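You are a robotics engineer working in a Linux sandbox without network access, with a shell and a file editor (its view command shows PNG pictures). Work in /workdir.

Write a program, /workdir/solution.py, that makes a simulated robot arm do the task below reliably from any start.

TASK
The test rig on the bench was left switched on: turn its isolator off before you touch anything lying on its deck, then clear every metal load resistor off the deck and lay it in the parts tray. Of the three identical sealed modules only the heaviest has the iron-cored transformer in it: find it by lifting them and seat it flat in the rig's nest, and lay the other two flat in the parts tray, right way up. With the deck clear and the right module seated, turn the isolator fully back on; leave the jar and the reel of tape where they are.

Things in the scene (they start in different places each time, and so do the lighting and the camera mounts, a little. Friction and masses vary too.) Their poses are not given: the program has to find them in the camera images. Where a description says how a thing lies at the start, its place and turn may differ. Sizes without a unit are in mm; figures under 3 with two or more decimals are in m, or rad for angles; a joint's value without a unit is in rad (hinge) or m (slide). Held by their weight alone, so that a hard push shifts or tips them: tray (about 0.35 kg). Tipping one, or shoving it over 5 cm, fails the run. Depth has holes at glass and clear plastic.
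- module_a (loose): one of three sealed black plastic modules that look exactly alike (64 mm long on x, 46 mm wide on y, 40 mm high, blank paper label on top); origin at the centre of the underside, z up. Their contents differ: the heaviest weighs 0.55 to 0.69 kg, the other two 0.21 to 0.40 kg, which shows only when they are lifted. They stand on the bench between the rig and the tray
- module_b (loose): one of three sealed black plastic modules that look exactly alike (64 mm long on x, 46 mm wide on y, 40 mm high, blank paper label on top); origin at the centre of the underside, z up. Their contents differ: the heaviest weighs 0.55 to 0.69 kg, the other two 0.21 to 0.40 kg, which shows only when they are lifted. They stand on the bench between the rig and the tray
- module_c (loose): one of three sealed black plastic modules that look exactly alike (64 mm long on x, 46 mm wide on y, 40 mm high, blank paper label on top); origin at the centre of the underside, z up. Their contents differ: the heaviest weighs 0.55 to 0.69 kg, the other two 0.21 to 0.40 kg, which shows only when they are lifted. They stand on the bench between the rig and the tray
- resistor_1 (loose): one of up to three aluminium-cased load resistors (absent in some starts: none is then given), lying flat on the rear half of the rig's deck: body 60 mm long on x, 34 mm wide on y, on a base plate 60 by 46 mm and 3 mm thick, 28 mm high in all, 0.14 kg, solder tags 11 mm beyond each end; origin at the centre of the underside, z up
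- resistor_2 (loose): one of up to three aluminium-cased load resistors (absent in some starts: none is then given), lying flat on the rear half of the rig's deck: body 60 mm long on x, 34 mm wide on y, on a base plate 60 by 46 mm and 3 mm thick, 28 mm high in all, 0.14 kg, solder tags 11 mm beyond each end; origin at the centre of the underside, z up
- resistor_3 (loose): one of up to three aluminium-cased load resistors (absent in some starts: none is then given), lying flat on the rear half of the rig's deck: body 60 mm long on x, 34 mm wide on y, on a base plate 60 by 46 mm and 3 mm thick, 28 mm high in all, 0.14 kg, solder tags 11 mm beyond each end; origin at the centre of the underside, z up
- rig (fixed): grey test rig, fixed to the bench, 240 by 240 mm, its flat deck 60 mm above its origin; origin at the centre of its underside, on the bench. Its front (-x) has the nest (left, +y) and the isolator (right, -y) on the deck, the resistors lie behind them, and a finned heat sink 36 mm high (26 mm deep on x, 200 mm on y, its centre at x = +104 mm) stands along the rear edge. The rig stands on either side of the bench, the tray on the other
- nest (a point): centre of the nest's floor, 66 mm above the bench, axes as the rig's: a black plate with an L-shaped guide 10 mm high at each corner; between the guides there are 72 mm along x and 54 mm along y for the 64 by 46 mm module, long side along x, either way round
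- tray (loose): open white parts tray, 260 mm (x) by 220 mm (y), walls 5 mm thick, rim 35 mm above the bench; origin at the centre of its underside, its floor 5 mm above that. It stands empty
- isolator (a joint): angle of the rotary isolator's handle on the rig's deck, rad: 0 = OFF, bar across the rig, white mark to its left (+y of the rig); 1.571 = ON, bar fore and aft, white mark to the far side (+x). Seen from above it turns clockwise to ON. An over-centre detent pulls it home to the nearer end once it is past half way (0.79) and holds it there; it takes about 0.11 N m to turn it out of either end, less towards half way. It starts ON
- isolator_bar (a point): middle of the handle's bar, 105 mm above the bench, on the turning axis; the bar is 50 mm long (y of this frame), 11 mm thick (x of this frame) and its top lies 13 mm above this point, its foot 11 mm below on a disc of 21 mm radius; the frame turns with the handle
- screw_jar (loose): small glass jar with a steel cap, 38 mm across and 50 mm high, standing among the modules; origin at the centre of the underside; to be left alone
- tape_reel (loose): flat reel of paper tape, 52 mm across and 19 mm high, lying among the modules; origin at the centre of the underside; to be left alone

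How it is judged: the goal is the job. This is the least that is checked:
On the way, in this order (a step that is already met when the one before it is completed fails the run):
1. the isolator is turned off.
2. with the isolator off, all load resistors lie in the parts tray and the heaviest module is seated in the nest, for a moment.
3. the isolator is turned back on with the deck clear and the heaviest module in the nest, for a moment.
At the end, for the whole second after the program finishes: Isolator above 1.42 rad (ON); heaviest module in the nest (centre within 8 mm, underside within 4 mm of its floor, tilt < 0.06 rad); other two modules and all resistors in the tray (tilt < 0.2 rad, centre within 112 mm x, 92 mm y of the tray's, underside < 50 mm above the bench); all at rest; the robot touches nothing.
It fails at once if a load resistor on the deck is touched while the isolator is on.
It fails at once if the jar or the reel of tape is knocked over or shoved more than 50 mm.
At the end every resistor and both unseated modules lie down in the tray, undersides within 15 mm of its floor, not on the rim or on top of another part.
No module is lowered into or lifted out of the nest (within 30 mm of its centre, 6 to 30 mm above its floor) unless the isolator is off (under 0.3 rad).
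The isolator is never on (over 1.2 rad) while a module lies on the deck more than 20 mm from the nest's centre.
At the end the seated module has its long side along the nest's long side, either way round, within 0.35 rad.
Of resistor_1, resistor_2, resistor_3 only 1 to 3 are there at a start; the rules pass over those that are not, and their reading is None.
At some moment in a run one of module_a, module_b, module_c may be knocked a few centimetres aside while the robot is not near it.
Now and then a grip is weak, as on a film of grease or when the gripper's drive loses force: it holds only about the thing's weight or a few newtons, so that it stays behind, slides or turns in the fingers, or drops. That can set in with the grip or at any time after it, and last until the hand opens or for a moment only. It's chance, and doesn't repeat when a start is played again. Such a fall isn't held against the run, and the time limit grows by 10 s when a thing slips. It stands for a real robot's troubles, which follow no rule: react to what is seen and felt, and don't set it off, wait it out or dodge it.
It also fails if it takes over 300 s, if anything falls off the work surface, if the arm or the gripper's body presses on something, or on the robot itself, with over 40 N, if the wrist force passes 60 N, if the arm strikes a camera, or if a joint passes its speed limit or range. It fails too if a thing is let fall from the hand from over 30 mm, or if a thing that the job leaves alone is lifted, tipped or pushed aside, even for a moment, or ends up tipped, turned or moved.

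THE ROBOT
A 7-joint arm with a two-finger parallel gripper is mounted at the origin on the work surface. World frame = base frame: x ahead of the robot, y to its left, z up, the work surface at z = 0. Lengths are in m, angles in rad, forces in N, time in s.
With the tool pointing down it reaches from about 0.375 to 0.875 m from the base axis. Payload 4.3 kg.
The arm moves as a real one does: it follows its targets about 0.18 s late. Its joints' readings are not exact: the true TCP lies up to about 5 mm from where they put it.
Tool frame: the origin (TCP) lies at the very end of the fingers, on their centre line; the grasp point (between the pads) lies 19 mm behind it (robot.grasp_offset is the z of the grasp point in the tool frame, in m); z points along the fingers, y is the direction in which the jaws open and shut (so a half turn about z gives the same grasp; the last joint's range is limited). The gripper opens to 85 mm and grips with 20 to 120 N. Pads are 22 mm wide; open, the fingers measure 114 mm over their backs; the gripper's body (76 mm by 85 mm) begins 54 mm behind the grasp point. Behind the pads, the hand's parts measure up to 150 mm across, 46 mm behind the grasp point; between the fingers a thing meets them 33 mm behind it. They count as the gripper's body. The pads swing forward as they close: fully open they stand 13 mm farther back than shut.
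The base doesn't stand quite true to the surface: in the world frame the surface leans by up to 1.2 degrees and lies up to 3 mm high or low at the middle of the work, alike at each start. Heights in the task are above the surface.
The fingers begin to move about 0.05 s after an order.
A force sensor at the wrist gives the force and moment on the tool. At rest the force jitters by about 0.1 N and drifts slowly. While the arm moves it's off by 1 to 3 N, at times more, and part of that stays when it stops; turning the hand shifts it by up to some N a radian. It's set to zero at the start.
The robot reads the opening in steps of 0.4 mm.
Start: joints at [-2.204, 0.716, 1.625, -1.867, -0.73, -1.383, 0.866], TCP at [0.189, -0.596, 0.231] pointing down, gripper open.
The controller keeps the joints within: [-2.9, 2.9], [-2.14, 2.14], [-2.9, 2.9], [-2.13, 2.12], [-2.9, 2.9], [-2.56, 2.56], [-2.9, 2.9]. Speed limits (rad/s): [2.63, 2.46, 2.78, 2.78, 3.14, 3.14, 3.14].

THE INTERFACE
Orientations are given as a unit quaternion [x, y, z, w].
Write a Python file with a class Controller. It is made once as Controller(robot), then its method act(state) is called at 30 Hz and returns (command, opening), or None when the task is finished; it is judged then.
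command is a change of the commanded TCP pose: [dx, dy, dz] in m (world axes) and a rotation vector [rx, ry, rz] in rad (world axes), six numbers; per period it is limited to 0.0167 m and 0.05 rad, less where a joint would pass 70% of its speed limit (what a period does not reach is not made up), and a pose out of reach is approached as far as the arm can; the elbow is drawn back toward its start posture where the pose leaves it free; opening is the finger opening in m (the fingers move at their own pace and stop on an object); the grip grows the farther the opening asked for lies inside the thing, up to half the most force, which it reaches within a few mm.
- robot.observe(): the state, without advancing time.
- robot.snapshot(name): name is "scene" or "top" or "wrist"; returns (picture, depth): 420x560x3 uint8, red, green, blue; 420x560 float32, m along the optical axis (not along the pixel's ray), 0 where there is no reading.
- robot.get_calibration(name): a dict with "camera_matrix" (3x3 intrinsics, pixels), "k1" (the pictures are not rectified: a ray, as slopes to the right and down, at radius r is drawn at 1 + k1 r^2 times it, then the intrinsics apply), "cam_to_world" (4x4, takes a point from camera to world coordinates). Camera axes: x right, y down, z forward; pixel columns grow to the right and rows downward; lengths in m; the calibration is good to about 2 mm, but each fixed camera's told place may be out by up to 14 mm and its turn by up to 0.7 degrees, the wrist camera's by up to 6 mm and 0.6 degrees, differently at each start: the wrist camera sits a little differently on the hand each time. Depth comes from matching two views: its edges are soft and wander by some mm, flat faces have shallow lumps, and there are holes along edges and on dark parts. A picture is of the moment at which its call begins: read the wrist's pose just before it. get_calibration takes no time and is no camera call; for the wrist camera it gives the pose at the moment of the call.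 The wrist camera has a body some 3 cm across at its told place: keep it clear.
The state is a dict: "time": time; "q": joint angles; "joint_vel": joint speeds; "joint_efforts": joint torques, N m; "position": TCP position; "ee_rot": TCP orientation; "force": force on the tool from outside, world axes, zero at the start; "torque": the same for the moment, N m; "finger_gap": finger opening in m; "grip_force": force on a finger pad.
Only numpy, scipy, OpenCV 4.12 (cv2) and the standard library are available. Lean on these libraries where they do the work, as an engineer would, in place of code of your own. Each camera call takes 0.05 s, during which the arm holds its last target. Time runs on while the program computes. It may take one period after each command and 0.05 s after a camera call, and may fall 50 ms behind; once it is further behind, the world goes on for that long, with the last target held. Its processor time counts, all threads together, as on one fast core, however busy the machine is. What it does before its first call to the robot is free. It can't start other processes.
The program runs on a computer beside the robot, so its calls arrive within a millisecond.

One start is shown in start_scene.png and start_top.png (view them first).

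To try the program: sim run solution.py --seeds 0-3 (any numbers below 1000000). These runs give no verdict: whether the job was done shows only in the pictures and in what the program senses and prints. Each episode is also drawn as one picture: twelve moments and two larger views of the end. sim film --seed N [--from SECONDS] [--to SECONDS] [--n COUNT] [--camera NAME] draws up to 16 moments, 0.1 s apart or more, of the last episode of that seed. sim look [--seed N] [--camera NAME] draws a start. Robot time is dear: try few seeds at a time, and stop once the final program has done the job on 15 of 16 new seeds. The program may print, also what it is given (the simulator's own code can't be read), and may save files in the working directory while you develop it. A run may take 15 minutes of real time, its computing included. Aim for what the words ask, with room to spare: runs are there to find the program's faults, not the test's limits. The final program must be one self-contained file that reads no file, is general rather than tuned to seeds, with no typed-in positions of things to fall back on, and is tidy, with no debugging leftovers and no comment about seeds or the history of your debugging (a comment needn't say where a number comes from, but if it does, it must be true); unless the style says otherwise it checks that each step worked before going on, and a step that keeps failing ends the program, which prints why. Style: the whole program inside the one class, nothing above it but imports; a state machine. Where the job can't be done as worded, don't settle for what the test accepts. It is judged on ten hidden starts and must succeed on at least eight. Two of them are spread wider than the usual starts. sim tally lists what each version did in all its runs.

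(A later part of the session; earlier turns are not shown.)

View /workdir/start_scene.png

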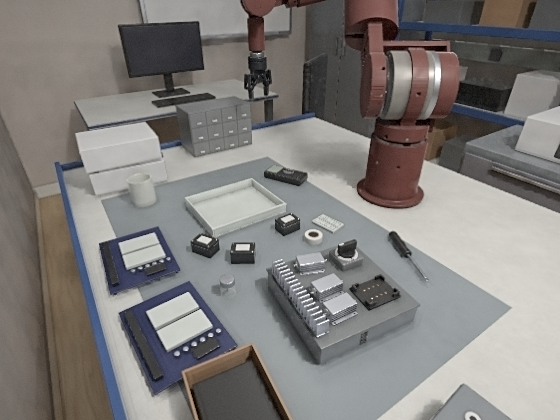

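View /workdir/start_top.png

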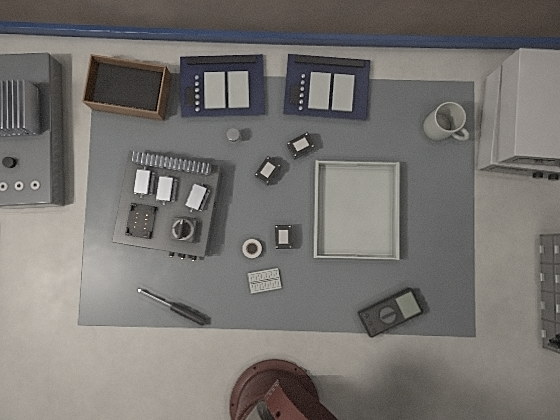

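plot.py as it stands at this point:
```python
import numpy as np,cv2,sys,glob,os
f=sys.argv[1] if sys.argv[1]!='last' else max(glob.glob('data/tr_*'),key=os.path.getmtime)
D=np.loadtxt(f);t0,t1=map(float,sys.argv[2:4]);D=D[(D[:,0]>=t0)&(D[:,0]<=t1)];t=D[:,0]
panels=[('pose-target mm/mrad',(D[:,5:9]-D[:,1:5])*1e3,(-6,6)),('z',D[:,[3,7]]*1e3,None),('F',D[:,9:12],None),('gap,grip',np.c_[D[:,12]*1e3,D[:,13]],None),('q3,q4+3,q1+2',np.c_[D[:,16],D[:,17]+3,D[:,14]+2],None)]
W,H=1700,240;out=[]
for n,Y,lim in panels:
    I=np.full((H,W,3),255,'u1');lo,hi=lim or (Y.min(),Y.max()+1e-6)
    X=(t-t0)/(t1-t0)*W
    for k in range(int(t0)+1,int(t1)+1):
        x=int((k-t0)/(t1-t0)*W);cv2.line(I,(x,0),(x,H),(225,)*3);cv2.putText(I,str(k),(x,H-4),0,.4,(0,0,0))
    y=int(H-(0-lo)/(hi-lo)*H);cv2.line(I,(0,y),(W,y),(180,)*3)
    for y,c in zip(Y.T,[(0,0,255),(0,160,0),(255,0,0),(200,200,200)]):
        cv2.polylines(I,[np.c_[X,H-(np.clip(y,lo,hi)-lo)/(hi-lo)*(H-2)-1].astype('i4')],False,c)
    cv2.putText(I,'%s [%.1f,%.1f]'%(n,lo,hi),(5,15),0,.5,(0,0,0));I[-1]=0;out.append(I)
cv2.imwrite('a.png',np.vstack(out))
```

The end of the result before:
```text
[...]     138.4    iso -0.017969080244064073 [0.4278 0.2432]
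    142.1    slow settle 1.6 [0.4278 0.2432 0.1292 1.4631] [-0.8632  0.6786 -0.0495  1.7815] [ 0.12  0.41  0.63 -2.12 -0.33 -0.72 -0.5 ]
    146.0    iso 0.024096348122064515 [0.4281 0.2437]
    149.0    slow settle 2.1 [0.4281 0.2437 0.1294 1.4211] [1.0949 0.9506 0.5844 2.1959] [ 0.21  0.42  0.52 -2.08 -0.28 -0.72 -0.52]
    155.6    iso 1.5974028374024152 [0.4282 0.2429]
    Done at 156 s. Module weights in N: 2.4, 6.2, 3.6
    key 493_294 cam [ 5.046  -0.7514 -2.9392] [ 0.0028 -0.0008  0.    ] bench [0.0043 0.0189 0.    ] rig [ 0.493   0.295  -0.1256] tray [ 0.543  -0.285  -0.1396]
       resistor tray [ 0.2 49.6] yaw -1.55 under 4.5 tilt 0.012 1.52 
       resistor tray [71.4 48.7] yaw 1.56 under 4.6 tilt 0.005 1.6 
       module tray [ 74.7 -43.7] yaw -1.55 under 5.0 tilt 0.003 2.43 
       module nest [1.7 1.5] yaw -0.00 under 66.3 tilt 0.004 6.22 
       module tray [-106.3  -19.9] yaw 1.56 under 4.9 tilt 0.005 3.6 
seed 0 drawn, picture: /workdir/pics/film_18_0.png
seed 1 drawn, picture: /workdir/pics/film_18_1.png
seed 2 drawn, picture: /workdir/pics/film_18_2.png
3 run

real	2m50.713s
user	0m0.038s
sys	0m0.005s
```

```bash
cd /workdir; rm data/run_490_-303.pkl; python3 plot.py data/tr_17534476.txt 60 72; cp a.png b.png;  python3 plot.py data/tr_17534476.txt 138 157
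```

View /workdir/a.png

View /workdir/b.png

View /workdir/pics/film_18_2.png

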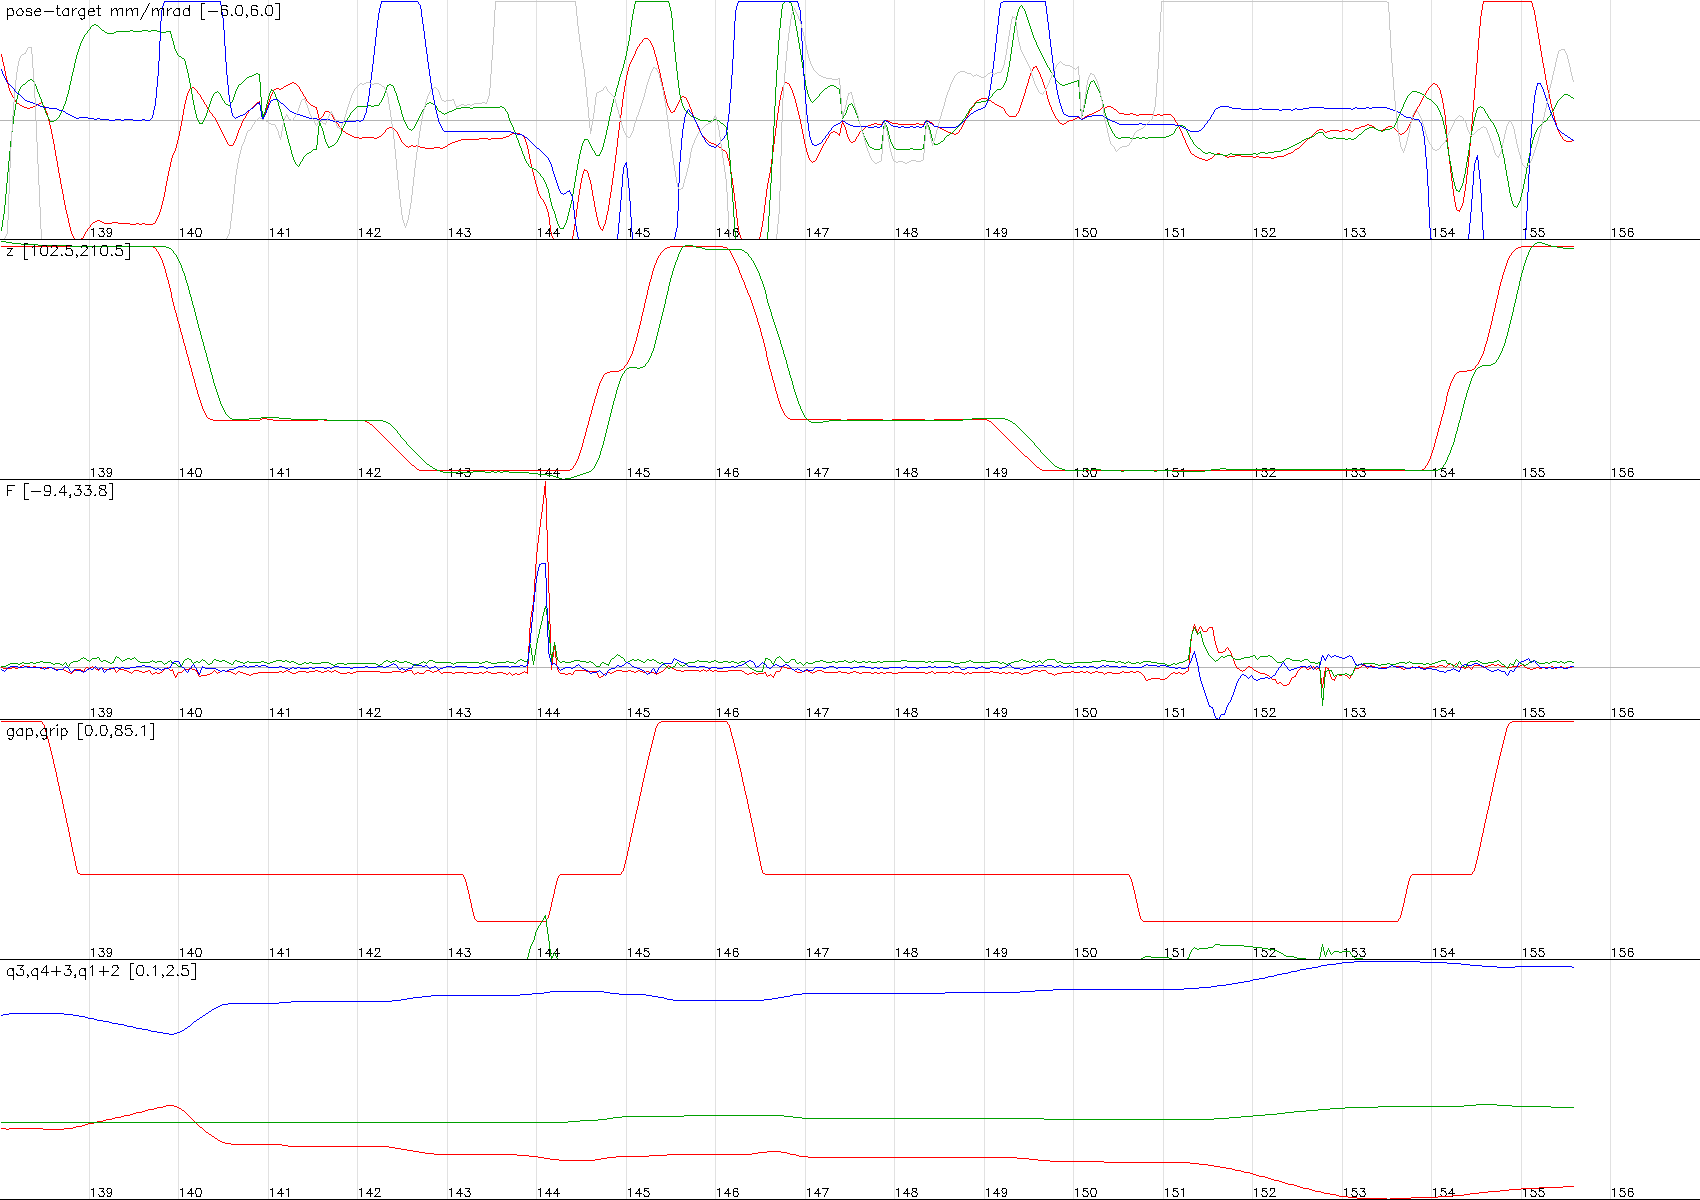

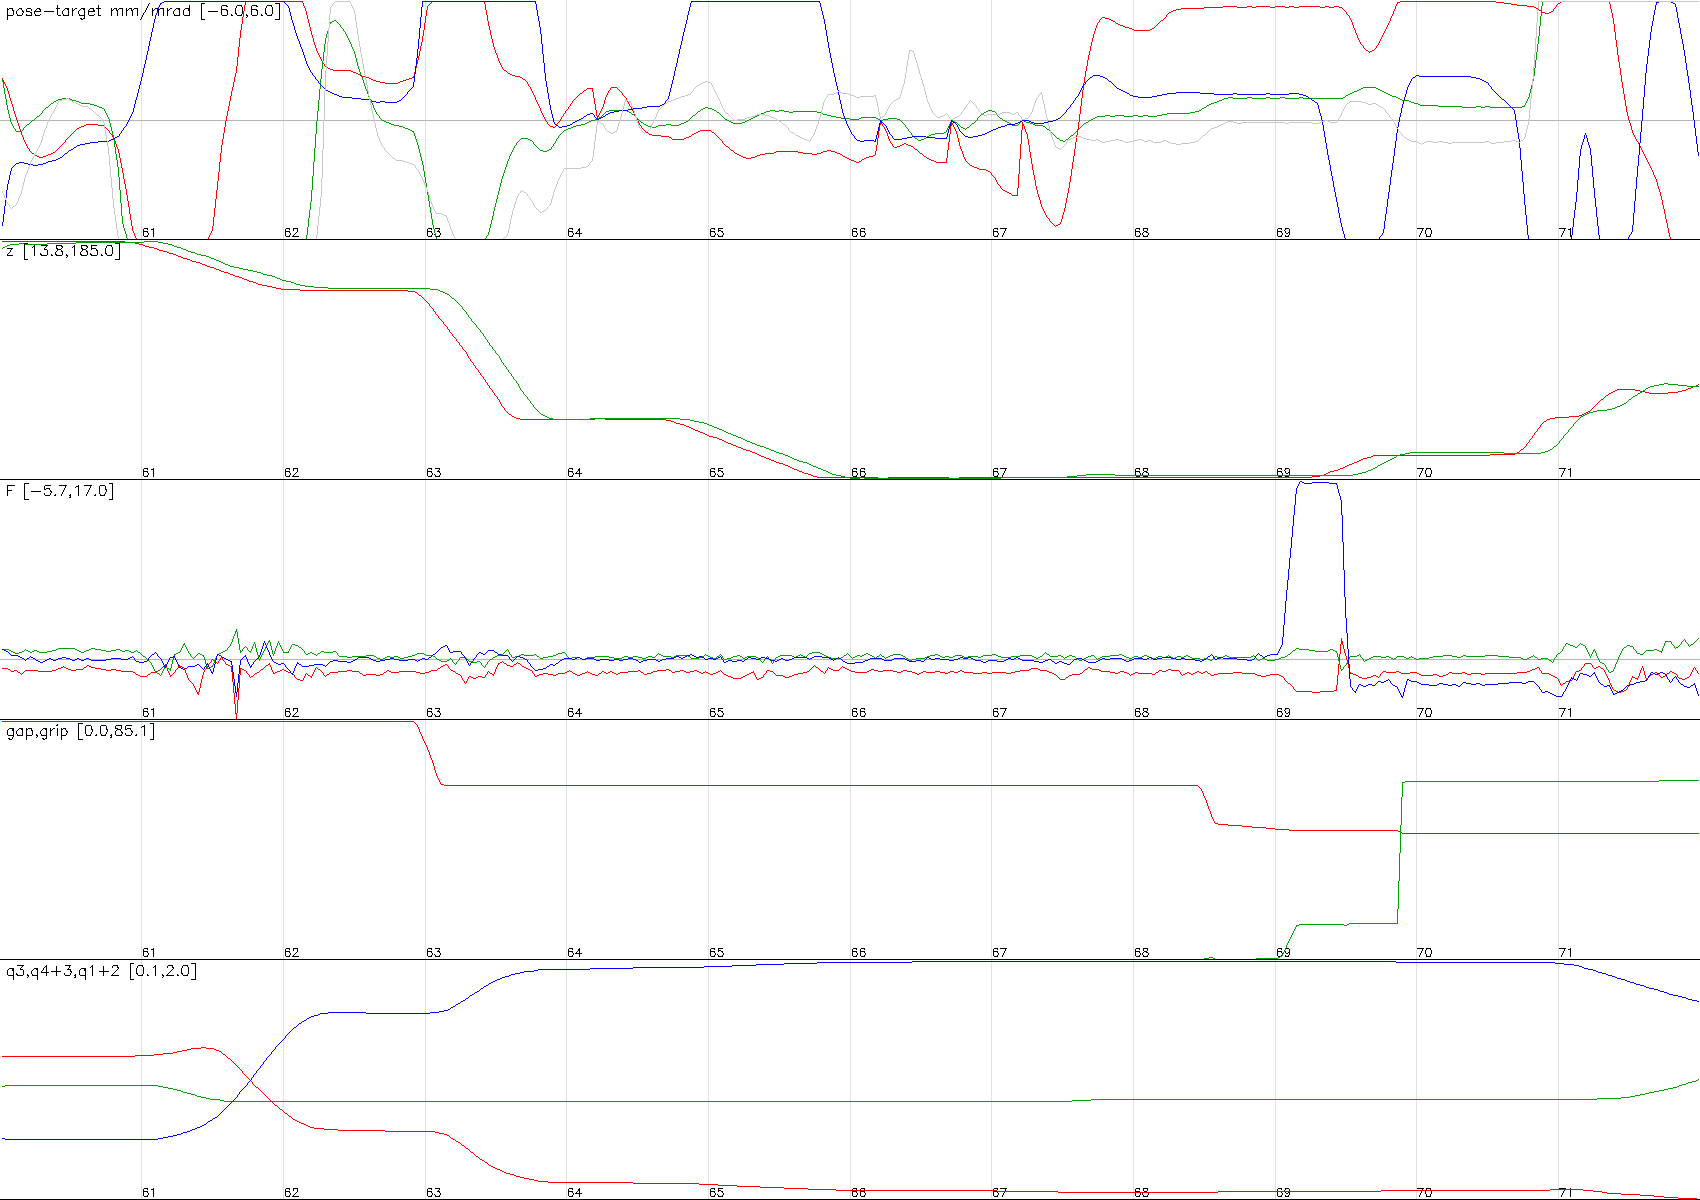

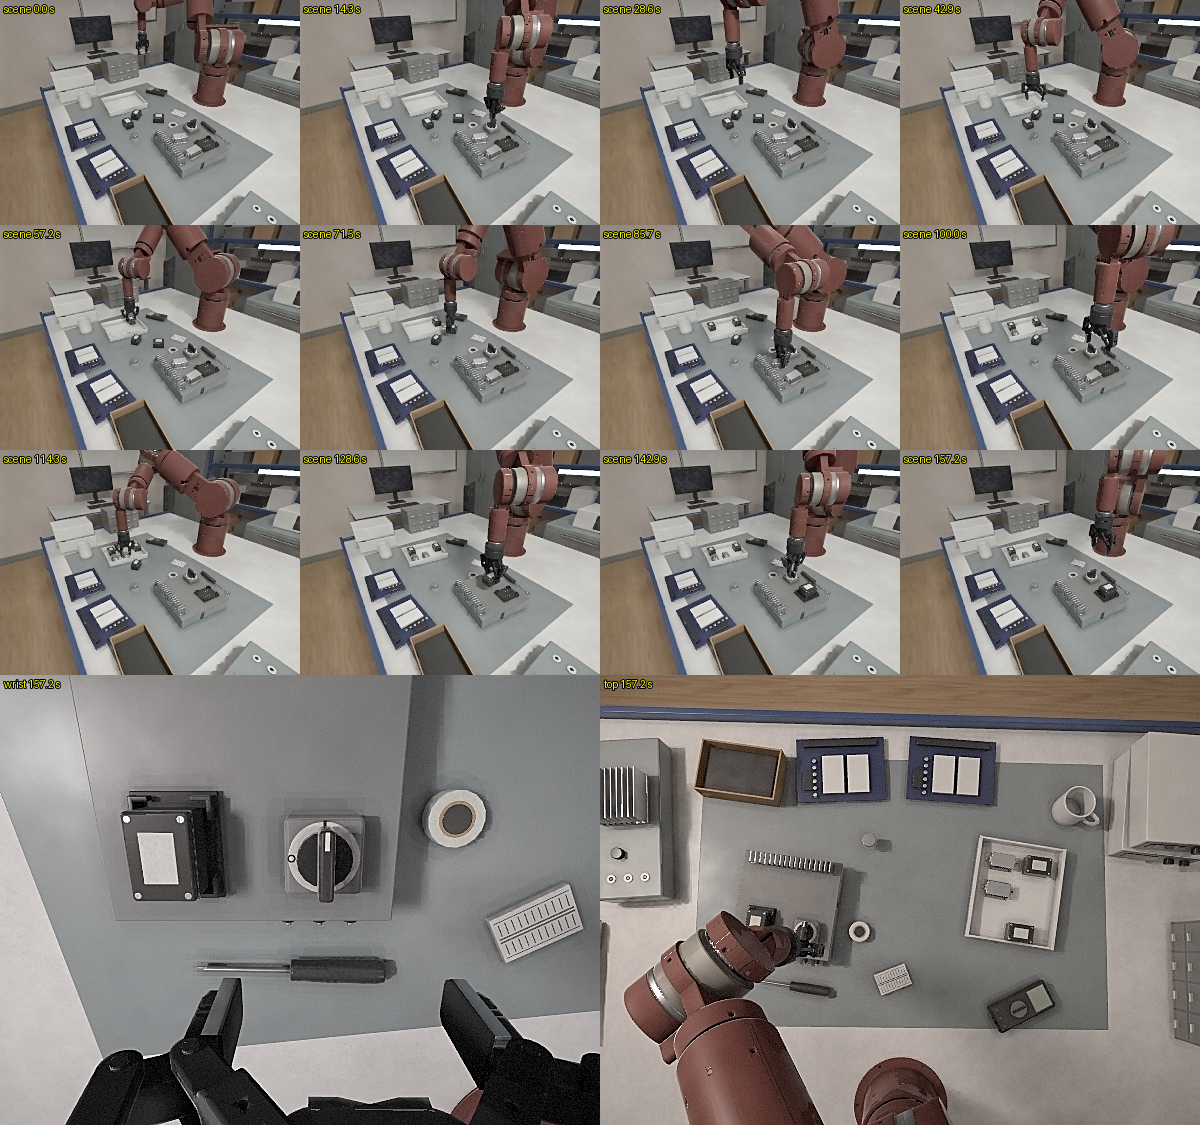

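```bash
cd /workdir; python3 - <<'E'
import numpy as np,pickle
np.set_printoptions(suppress=True,precision=4,linewidth=190)
tr=pickle.load(open('data/run_493_294.pkl','rb'))[0]
for a,b,st in ((61,68.2,5),(142,145,3)):
  for r in [r for r in tr if a<r['time']<b][::st]:print('%.2f'%r['time'],r['target'][:4],((r['pose']-r['target'])*1e3).round(1),r['q'],r['joint_efforts'][3].round(1))
E
```

```text
61.03 [ 0.4726 -0.3099  0.1814  1.5396] [ -11.7  -34.9    3.1 -100.6] [-1.4362  0.5351  1.2566 -1.9862 -0.5808 -1.0741 -1.352 ] -13.6
61.20 [ 0.4876 -0.2559  0.1761  1.6971] [ -18.3  -65.     6.4 -187.6] [-1.4125  0.5299  1.278  -2.0112 -0.5808 -1.0641 -1.3684] -28.7
61.37 [ 0.4976 -0.1972  0.1704  1.8683] [ -14.2  -69.6    6.2 -204.4] [-1.3501  0.5175  1.314  -2.0663 -0.5808 -1.0378 -1.403 ] 5.9
61.53 [ 0.5008 -0.1377  0.1645  2.0442] [  -3.3  -68.9    6.6 -196.9] [-1.2438  0.4894  1.299  -2.1081 -0.5605 -0.989  -1.4854] 19.4
61.70 [ 0.497  -0.0784  0.1585  2.2252] [   4.3  -69.8    6.5 -209.8] [-1.0424  0.4316  1.1387 -2.121  -0.4867 -0.9123 -1.6354] -2.0
61.87 [ 0.488  -0.0258  0.1529  2.3917] [  12.   -65.2    8.3 -202.8] [-0.7958  0.386   0.9351 -2.1211 -0.4103 -0.846  -1.7999] -13.4
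62.03 [0.4818 0.0002 0.1501 2.4762] [  10.9  -34.9    5.7 -118.1] [-0.5651  0.3671  0.7645 -2.121  -0.3458 -0.7971 -1.9423] -17.4
62.20 [0.4809 0.0037 0.1497 2.4875] [  4.4  -3.9   2.4 -23.6] [-0.4241  0.3625  0.6679 -2.1211 -0.3101 -0.7721 -2.0232] -18.9
62.37 [0.4809 0.0037 0.1497 2.4875] [2.5 5.  1.3 7. ] [-0.3899  0.3623  0.6454 -2.121  -0.3001 -0.7647 -2.048 ] -26.0
62.53 [0.4809 0.0037 0.1497 2.4875] [2.3 2.7 1.1 4.1] [-0.3917  0.3623  0.6407 -2.121  -0.298  -0.7627 -2.0528] -36.3
62.70 [0.4809 0.0037 0.1497 2.4875] [ 1.9 -0.   0.9 -1.3] [-0.3933  0.3623  0.6363 -2.121  -0.2974 -0.7621 -2.0535] -45.5
62.92 [0.4805 0.0039 0.1489 2.4875] [ 2.2 -0.6  1.7 -2.3] [-0.3932  0.3623  0.6355 -2.121  -0.2971 -0.7619 -2.0536] -58.7
63.08 [0.4732 0.0094 0.1322 2.489 ] [ 9.5 -6.6 17.7 -4.7] [-0.3888  0.3631  0.6279 -2.1211 -0.2957 -0.758  -2.0563] -68.5
63.25 [0.4641 0.0162 0.1101 2.4908] [ 14.7 -10.   28.3  -7.8] [-0.3097  0.3819  0.5339 -2.121  -0.2775 -0.7162 -2.0776] -68.9
63.42 [0.462  0.0178 0.0857 2.4912] [  6.4  -6.9  30.8 -11.3] [-0.1784  0.424   0.3833 -2.121  -0.2431 -0.6521 -2.1094] -69.6
63.58 [0.462  0.0178 0.062  2.4912] [ 2.4 -2.1 30.7 -5.8] [-0.0905  0.4763  0.2874 -2.121  -0.2247 -0.5873 -2.1291] -70.5
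63.75 [0.462  0.0178 0.0567 2.4912] [ 1.6 -1.  11.7 -4.1] [-0.0469  0.5312  0.2347 -2.121  -0.2204 -0.5284 -2.1377] -73.1
63.92 [0.462  0.0178 0.0567 2.4912] [-0.4 -1.2 -0.2 -3.6] [-0.0315  0.5581  0.2154 -2.1211 -0.2197 -0.5053 -2.1402] -82.0
64.08 [0.462  0.0178 0.0567 2.4912] [ 1.2 -0.3 -0.  -2.4] [-0.0307  0.5577  0.2153 -2.1211 -0.2195 -0.501  -2.1407] -90.2
64.25 [0.4632 0.0179 0.057  2.49  ] [ 0.6  0.2  0.1 -0.2] [-0.0296  0.5568  0.2153 -2.1211 -0.2195 -0.5002 -2.1407] -98.3
64.42 [0.462  0.0178 0.0567 2.4912] [1.2 0.5 0.5 1. ] [-0.0252  0.5568  0.2115 -2.1211 -0.2177 -0.5002 -2.1436] -99.3
64.58 [0.462  0.0178 0.0567 2.4912] [-0.7 -0.3  0.7 -0.5] [-0.0171  0.5568  0.2014 -2.1211 -0.2104 -0.5002 -2.149 ] -102.4
64.75 [0.462  0.0178 0.0553 2.4912] [-1.  -0.3  1.9  1. ] [-0.0161  0.5573  0.2006 -2.1211 -0.2103 -0.5002 -2.1503] -106.0
64.92 [0.462  0.0178 0.0487 2.4912] [-0.6  0.3  6.8  1.7] [-0.0156  0.561   0.2004 -2.1211 -0.2103 -0.4961 -2.1507] -109.4
65.08 [0.462  0.0178 0.042  2.4912] [-1.   0.3  7.5  0.9] [-0.0092  0.5745  0.1918 -2.1211 -0.2098 -0.4826 -2.1514] -113.6
65.25 [0.462  0.0178 0.0354 2.4912] [-1.9 -0.1  6.7  0. ] [-0.0008  0.5915  0.1806 -2.1211 -0.2095 -0.467  -2.1518] -117.5
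65.42 [0.462  0.0178 0.0287 2.4912] [-1.7  0.4  7.   0.2] [ 0.0063  0.6061  0.1724 -2.1211 -0.2096 -0.451  -2.1518] -120.9
65.58 [0.462  0.0178 0.022  2.4912] [-1.6  0.4  7.3 -0.6] [ 0.0125  0.6205  0.164  -2.1211 -0.2095 -0.435  -2.1519] -125.6
65.75 [0.462  0.0178 0.0157 2.4912] [-1.7  0.4  6.9 -0.7] [ 0.0183  0.6359  0.1563 -2.1211 -0.2101 -0.4191 -2.1519] -129.4
65.92 [0.462  0.0178 0.0149 2.4912] [-1.7  0.1  1.4  1.4] [ 0.0233  0.6506  0.1498 -2.1211 -0.2145 -0.4046 -2.1502] -133.5
66.08 [0.462  0.0178 0.0149 2.4912] [-2.   0.1 -1.1  1.2] [ 0.0251  0.6561  0.1477 -2.1211 -0.2155 -0.4    -2.149 ] -133.7
66.25 [0.4608 0.0179 0.0142 2.4921] [-0.5  0.  -0.3  0.3] [ 0.0251  0.6561  0.1476 -2.1211 -0.2161 -0.3992 -2.1485] -133.7
66.42 [0.462  0.0178 0.0149 2.4912] [-1.3 -0.6 -0.9  3.5] [ 0.0268  0.6561  0.1446 -2.1211 -0.216  -0.3972 -2.1516] -121.9
66.58 [0.462  0.0178 0.0149 2.4912] [-2.  -0.7 -0.9  0.4] [ 0.0277  0.6561  0.1426 -2.1211 -0.2102 -0.3972 -2.1547] -109.4
66.75 [0.4604 0.0173 0.0142 2.4915] [-0.6 -0.1 -0.2  0.1] [ 0.0277  0.6561  0.1426 -2.1211 -0.2091 -0.3972 -2.1557] -99.2
66.92 [0.462  0.0178 0.0149 2.4912] [-2.5  0.2 -0.8  0.4] [ 0.0282  0.6556  0.1426 -2.1212 -0.2047 -0.3972 -2.1591] -75.1
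67.08 [0.462  0.0178 0.0149 2.4912] [-3.5  0.  -0.3  0.4] [ 0.0289  0.6546  0.1421 -2.1211 -0.2031 -0.4007 -2.1603] -45.8
67.25 [0.4589 0.0175 0.0147 2.4914] [-0.8 -0.1 -0.   0.1] [ 0.029   0.6544  0.1417 -2.1211 -0.2031 -0.4019 -2.1606] -20.1
67.42 [0.462  0.0178 0.0149 2.4912] [-5.1 -0.6 -0.1 -0.6] [ 0.033   0.6545  0.1366 -2.121  -0.1951 -0.4019 -2.1671] 24.3
67.58 [0.462  0.0178 0.0149 2.4912] [-1.6 -0.7  1.  -0.9] [ 0.0354  0.6544  0.1331 -2.1154 -0.1927 -0.4019 -2.1698] 38.1
67.75 [0.462  0.0178 0.0149 2.4912] [ 4.9  0.2  2.3 -1. ] [ 0.0354  0.655   0.1332 -2.1061 -0.1928 -0.402  -2.1703] 25.0
67.92 [0.462  0.0178 0.0149 2.4912] [ 4.8  0.2  1.5 -1. ] [ 0.0354  0.6568  0.1332 -2.1054 -0.1927 -0.4019 -2.1704] 32.0
68.08 [0.462  0.0178 0.0149 2.4912] [ 4.5  0.2  1.1 -1.1] [ 0.0354  0.6577  0.1331 -2.1053 -0.1927 -0.4019 -2.1704] 36.3
142.03 [0.4278 0.2432 0.1292 1.4631] [-0.9  0.7 -0.1  1.9] [ 0.1181  0.408   0.6301 -2.1211 -0.3349 -0.7249 -0.4993] -39.5
142.13 [0.4278 0.2432 0.1278 1.4631] [-0.9  0.7  1.4  1.9] [ 0.1181  0.4079  0.6301 -2.121  -0.335  -0.7248 -0.4993] -40.1
142.23 [0.4278 0.2432 0.1239 1.4631] [-0.9  0.7  5.3  1.8] [ 0.1181  0.408   0.6301 -2.121  -0.335  -0.7248 -0.4992] -40.8
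142.33 [0.4278 0.2432 0.1199 1.4631] [-0.4  1.7  8.1  1.3] [ 0.1198  0.4103  0.6278 -2.121  -0.335  -0.7199 -0.4993] -41.0
142.43 [0.4278 0.2432 0.1159 1.4631] [-0.6  1.3  8.4 -2.2] [ 0.1286  0.4174  0.6145 -2.121  -0.335  -0.7112 -0.4992] -42.8
142.53 [0.4278 0.2432 0.1119 1.4631] [-1.3 -0.2  7.5 -5.4] [ 0.1417  0.4271  0.596  -2.1211 -0.3361 -0.7021 -0.4992] -44.4
142.63 [0.4278 0.2432 0.108  1.4631] [-1.3 -0.4  6.9 -2.7] [ 0.1548  0.4364  0.5803 -2.121  -0.3414 -0.6925 -0.4993] -46.0
142.73 [0.4278 0.2432 0.1063 1.4631] [-1.4  0.5  4.7  0.4] [ 0.1665  0.4444  0.5677 -2.121  -0.3452 -0.6827 -0.4992] -47.7
142.83 [0.4278 0.2432 0.1062 1.4631] [-1.4  0.8  1.4  1.6] [ 0.1761  0.451   0.5564 -2.1211 -0.3477 -0.6743 -0.4992] -49.0
142.93 [0.4278 0.2432 0.1062 1.4631] [-1.4  0.4 -0.4  1. ] [ 0.1808  0.4547  0.55   -2.1211 -0.3493 -0.6705 -0.4986] -50.6
143.03 [0.4278 0.2432 0.1062 1.4631] [-1.2  0.4 -0.6  1. ] [ 0.1814  0.4551  0.5491 -2.121  -0.3497 -0.6695 -0.4984] -52.0
143.13 [0.4278 0.2432 0.1062 1.4631] [-1.   0.6 -0.6  0.7] [ 0.1814  0.4551  0.5491 -2.1211 -0.35   -0.6689 -0.498 ] -53.4
143.23 [0.4278 0.2432 0.1062 1.4631] [-1.   0.6 -0.6  0.8] [ 0.1814  0.4552  0.5491 -2.121  -0.3501 -0.6687 -0.4979] -54.0
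143.33 [0.4278 0.2432 0.1062 1.4631] [-1.   0.6 -0.6  0.8] [ 0.1814  0.4551  0.5491 -2.1211 -0.3502 -0.6687 -0.498 ] -55.8
143.43 [0.4278 0.2432 0.1062 1.4631] [-0.9  0.6 -0.6  0.8] [ 0.1814  0.4551  0.549  -2.121  -0.3502 -0.6687 -0.4979] -57.2
143.53 [0.4278 0.2432 0.1062 1.4567] [-0.9  0.6 -0.6  6.9] [ 0.1814  0.4551  0.549  -2.1211 -0.3503 -0.6686 -0.4975] -58.5
143.63 [0.4278 0.2432 0.1062 1.4375] [-0.9  0.6 -0.6 24.5] [ 0.1814  0.4551  0.5489 -2.1211 -0.3503 -0.6686 -0.496 ] -58.1
143.73 [0.4278 0.2432 0.1062 1.4058] [-0.7 -0.3 -0.6 46.9] [ 0.1819  0.4552  0.5467 -2.1211 -0.3503 -0.6684 -0.4883] -52.8
143.83 [0.4278 0.2432 0.1062 1.3622] [-0.7 -1.5 -0.7 72.7] [ 0.1854  0.4551  0.5413 -2.1211 -0.3503 -0.6681 -0.4718] -40.6
143.93 [0.4279 0.2432 0.1062 1.3074] [-2.1 -2.4 -1.1 97. ] [ 0.1923  0.4551  0.5327 -2.1211 -0.3457 -0.6673 -0.4459] -20.0
144.03 [0.4287 0.2433 0.1062 1.2422] [ -3.8  -2.7  -1.5 120.6] [ 0.2013  0.455   0.5212 -2.121  -0.3397 -0.6633 -0.4104] -1.5
144.13 [0.4287 0.2433 0.1062 1.2422] [-4.7 -3.6 -1.9 69.9] [ 0.212   0.4551  0.5073 -2.1207 -0.3338 -0.6594 -0.3664] 20.4
144.23 [0.4287 0.2433 0.1062 1.2422] [-7.9 -5.2 -3.2 28.2] [ 0.2215  0.4565  0.4947 -2.1207 -0.323  -0.6597 -0.3352] 41.5
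144.33 [0.4287 0.2433 0.1062 1.2422] [-8.3 -5.2 -3.7 12.3] [ 0.2253  0.4584  0.4903 -2.1181 -0.32   -0.6614 -0.3222] 52.8
144.43 [0.4287 0.2433 0.109  1.2422] [-5.1 -3.  -5.2  6.1] [ 0.2255  0.4596  0.4904 -2.1106 -0.3196 -0.6637 -0.3176] 37.4
144.53 [0.4287 0.2433 0.1212 1.2422] [ -2.5  -1.  -16.1   2.4] [ 0.2255  0.4599  0.4903 -2.1043 -0.3177 -0.6656 -0.3167] 34.8
144.63 [0.4287 0.2433 0.1362 1.2422] [ -4.   -1.5 -28.8   0.2] [ 0.2244  0.4566  0.4924 -2.1002 -0.3098 -0.678  -0.3206] 49.7
144.73 [0.4287 0.2433 0.1485 1.2422] [ -5.5  -1.5 -31.4   1.5] [ 0.2165  0.4391  0.5036 -2.0923 -0.2915 -0.7057 -0.3351] 54.9
144.83 [0.4287 0.2433 0.1512 1.2422] [ -3.5   0.6 -18.    1.3] [ 0.2043  0.4105  0.519  -2.0795 -0.2703 -0.7374 -0.351 ] 41.8
144.93 [0.4286 0.243  0.1519 1.2422] [ 0.1  2.2 -4.4  0. ] [ 0.1946  0.3859  0.5289 -2.0681 -0.2558 -0.7605 -0.3626] 27.6
```

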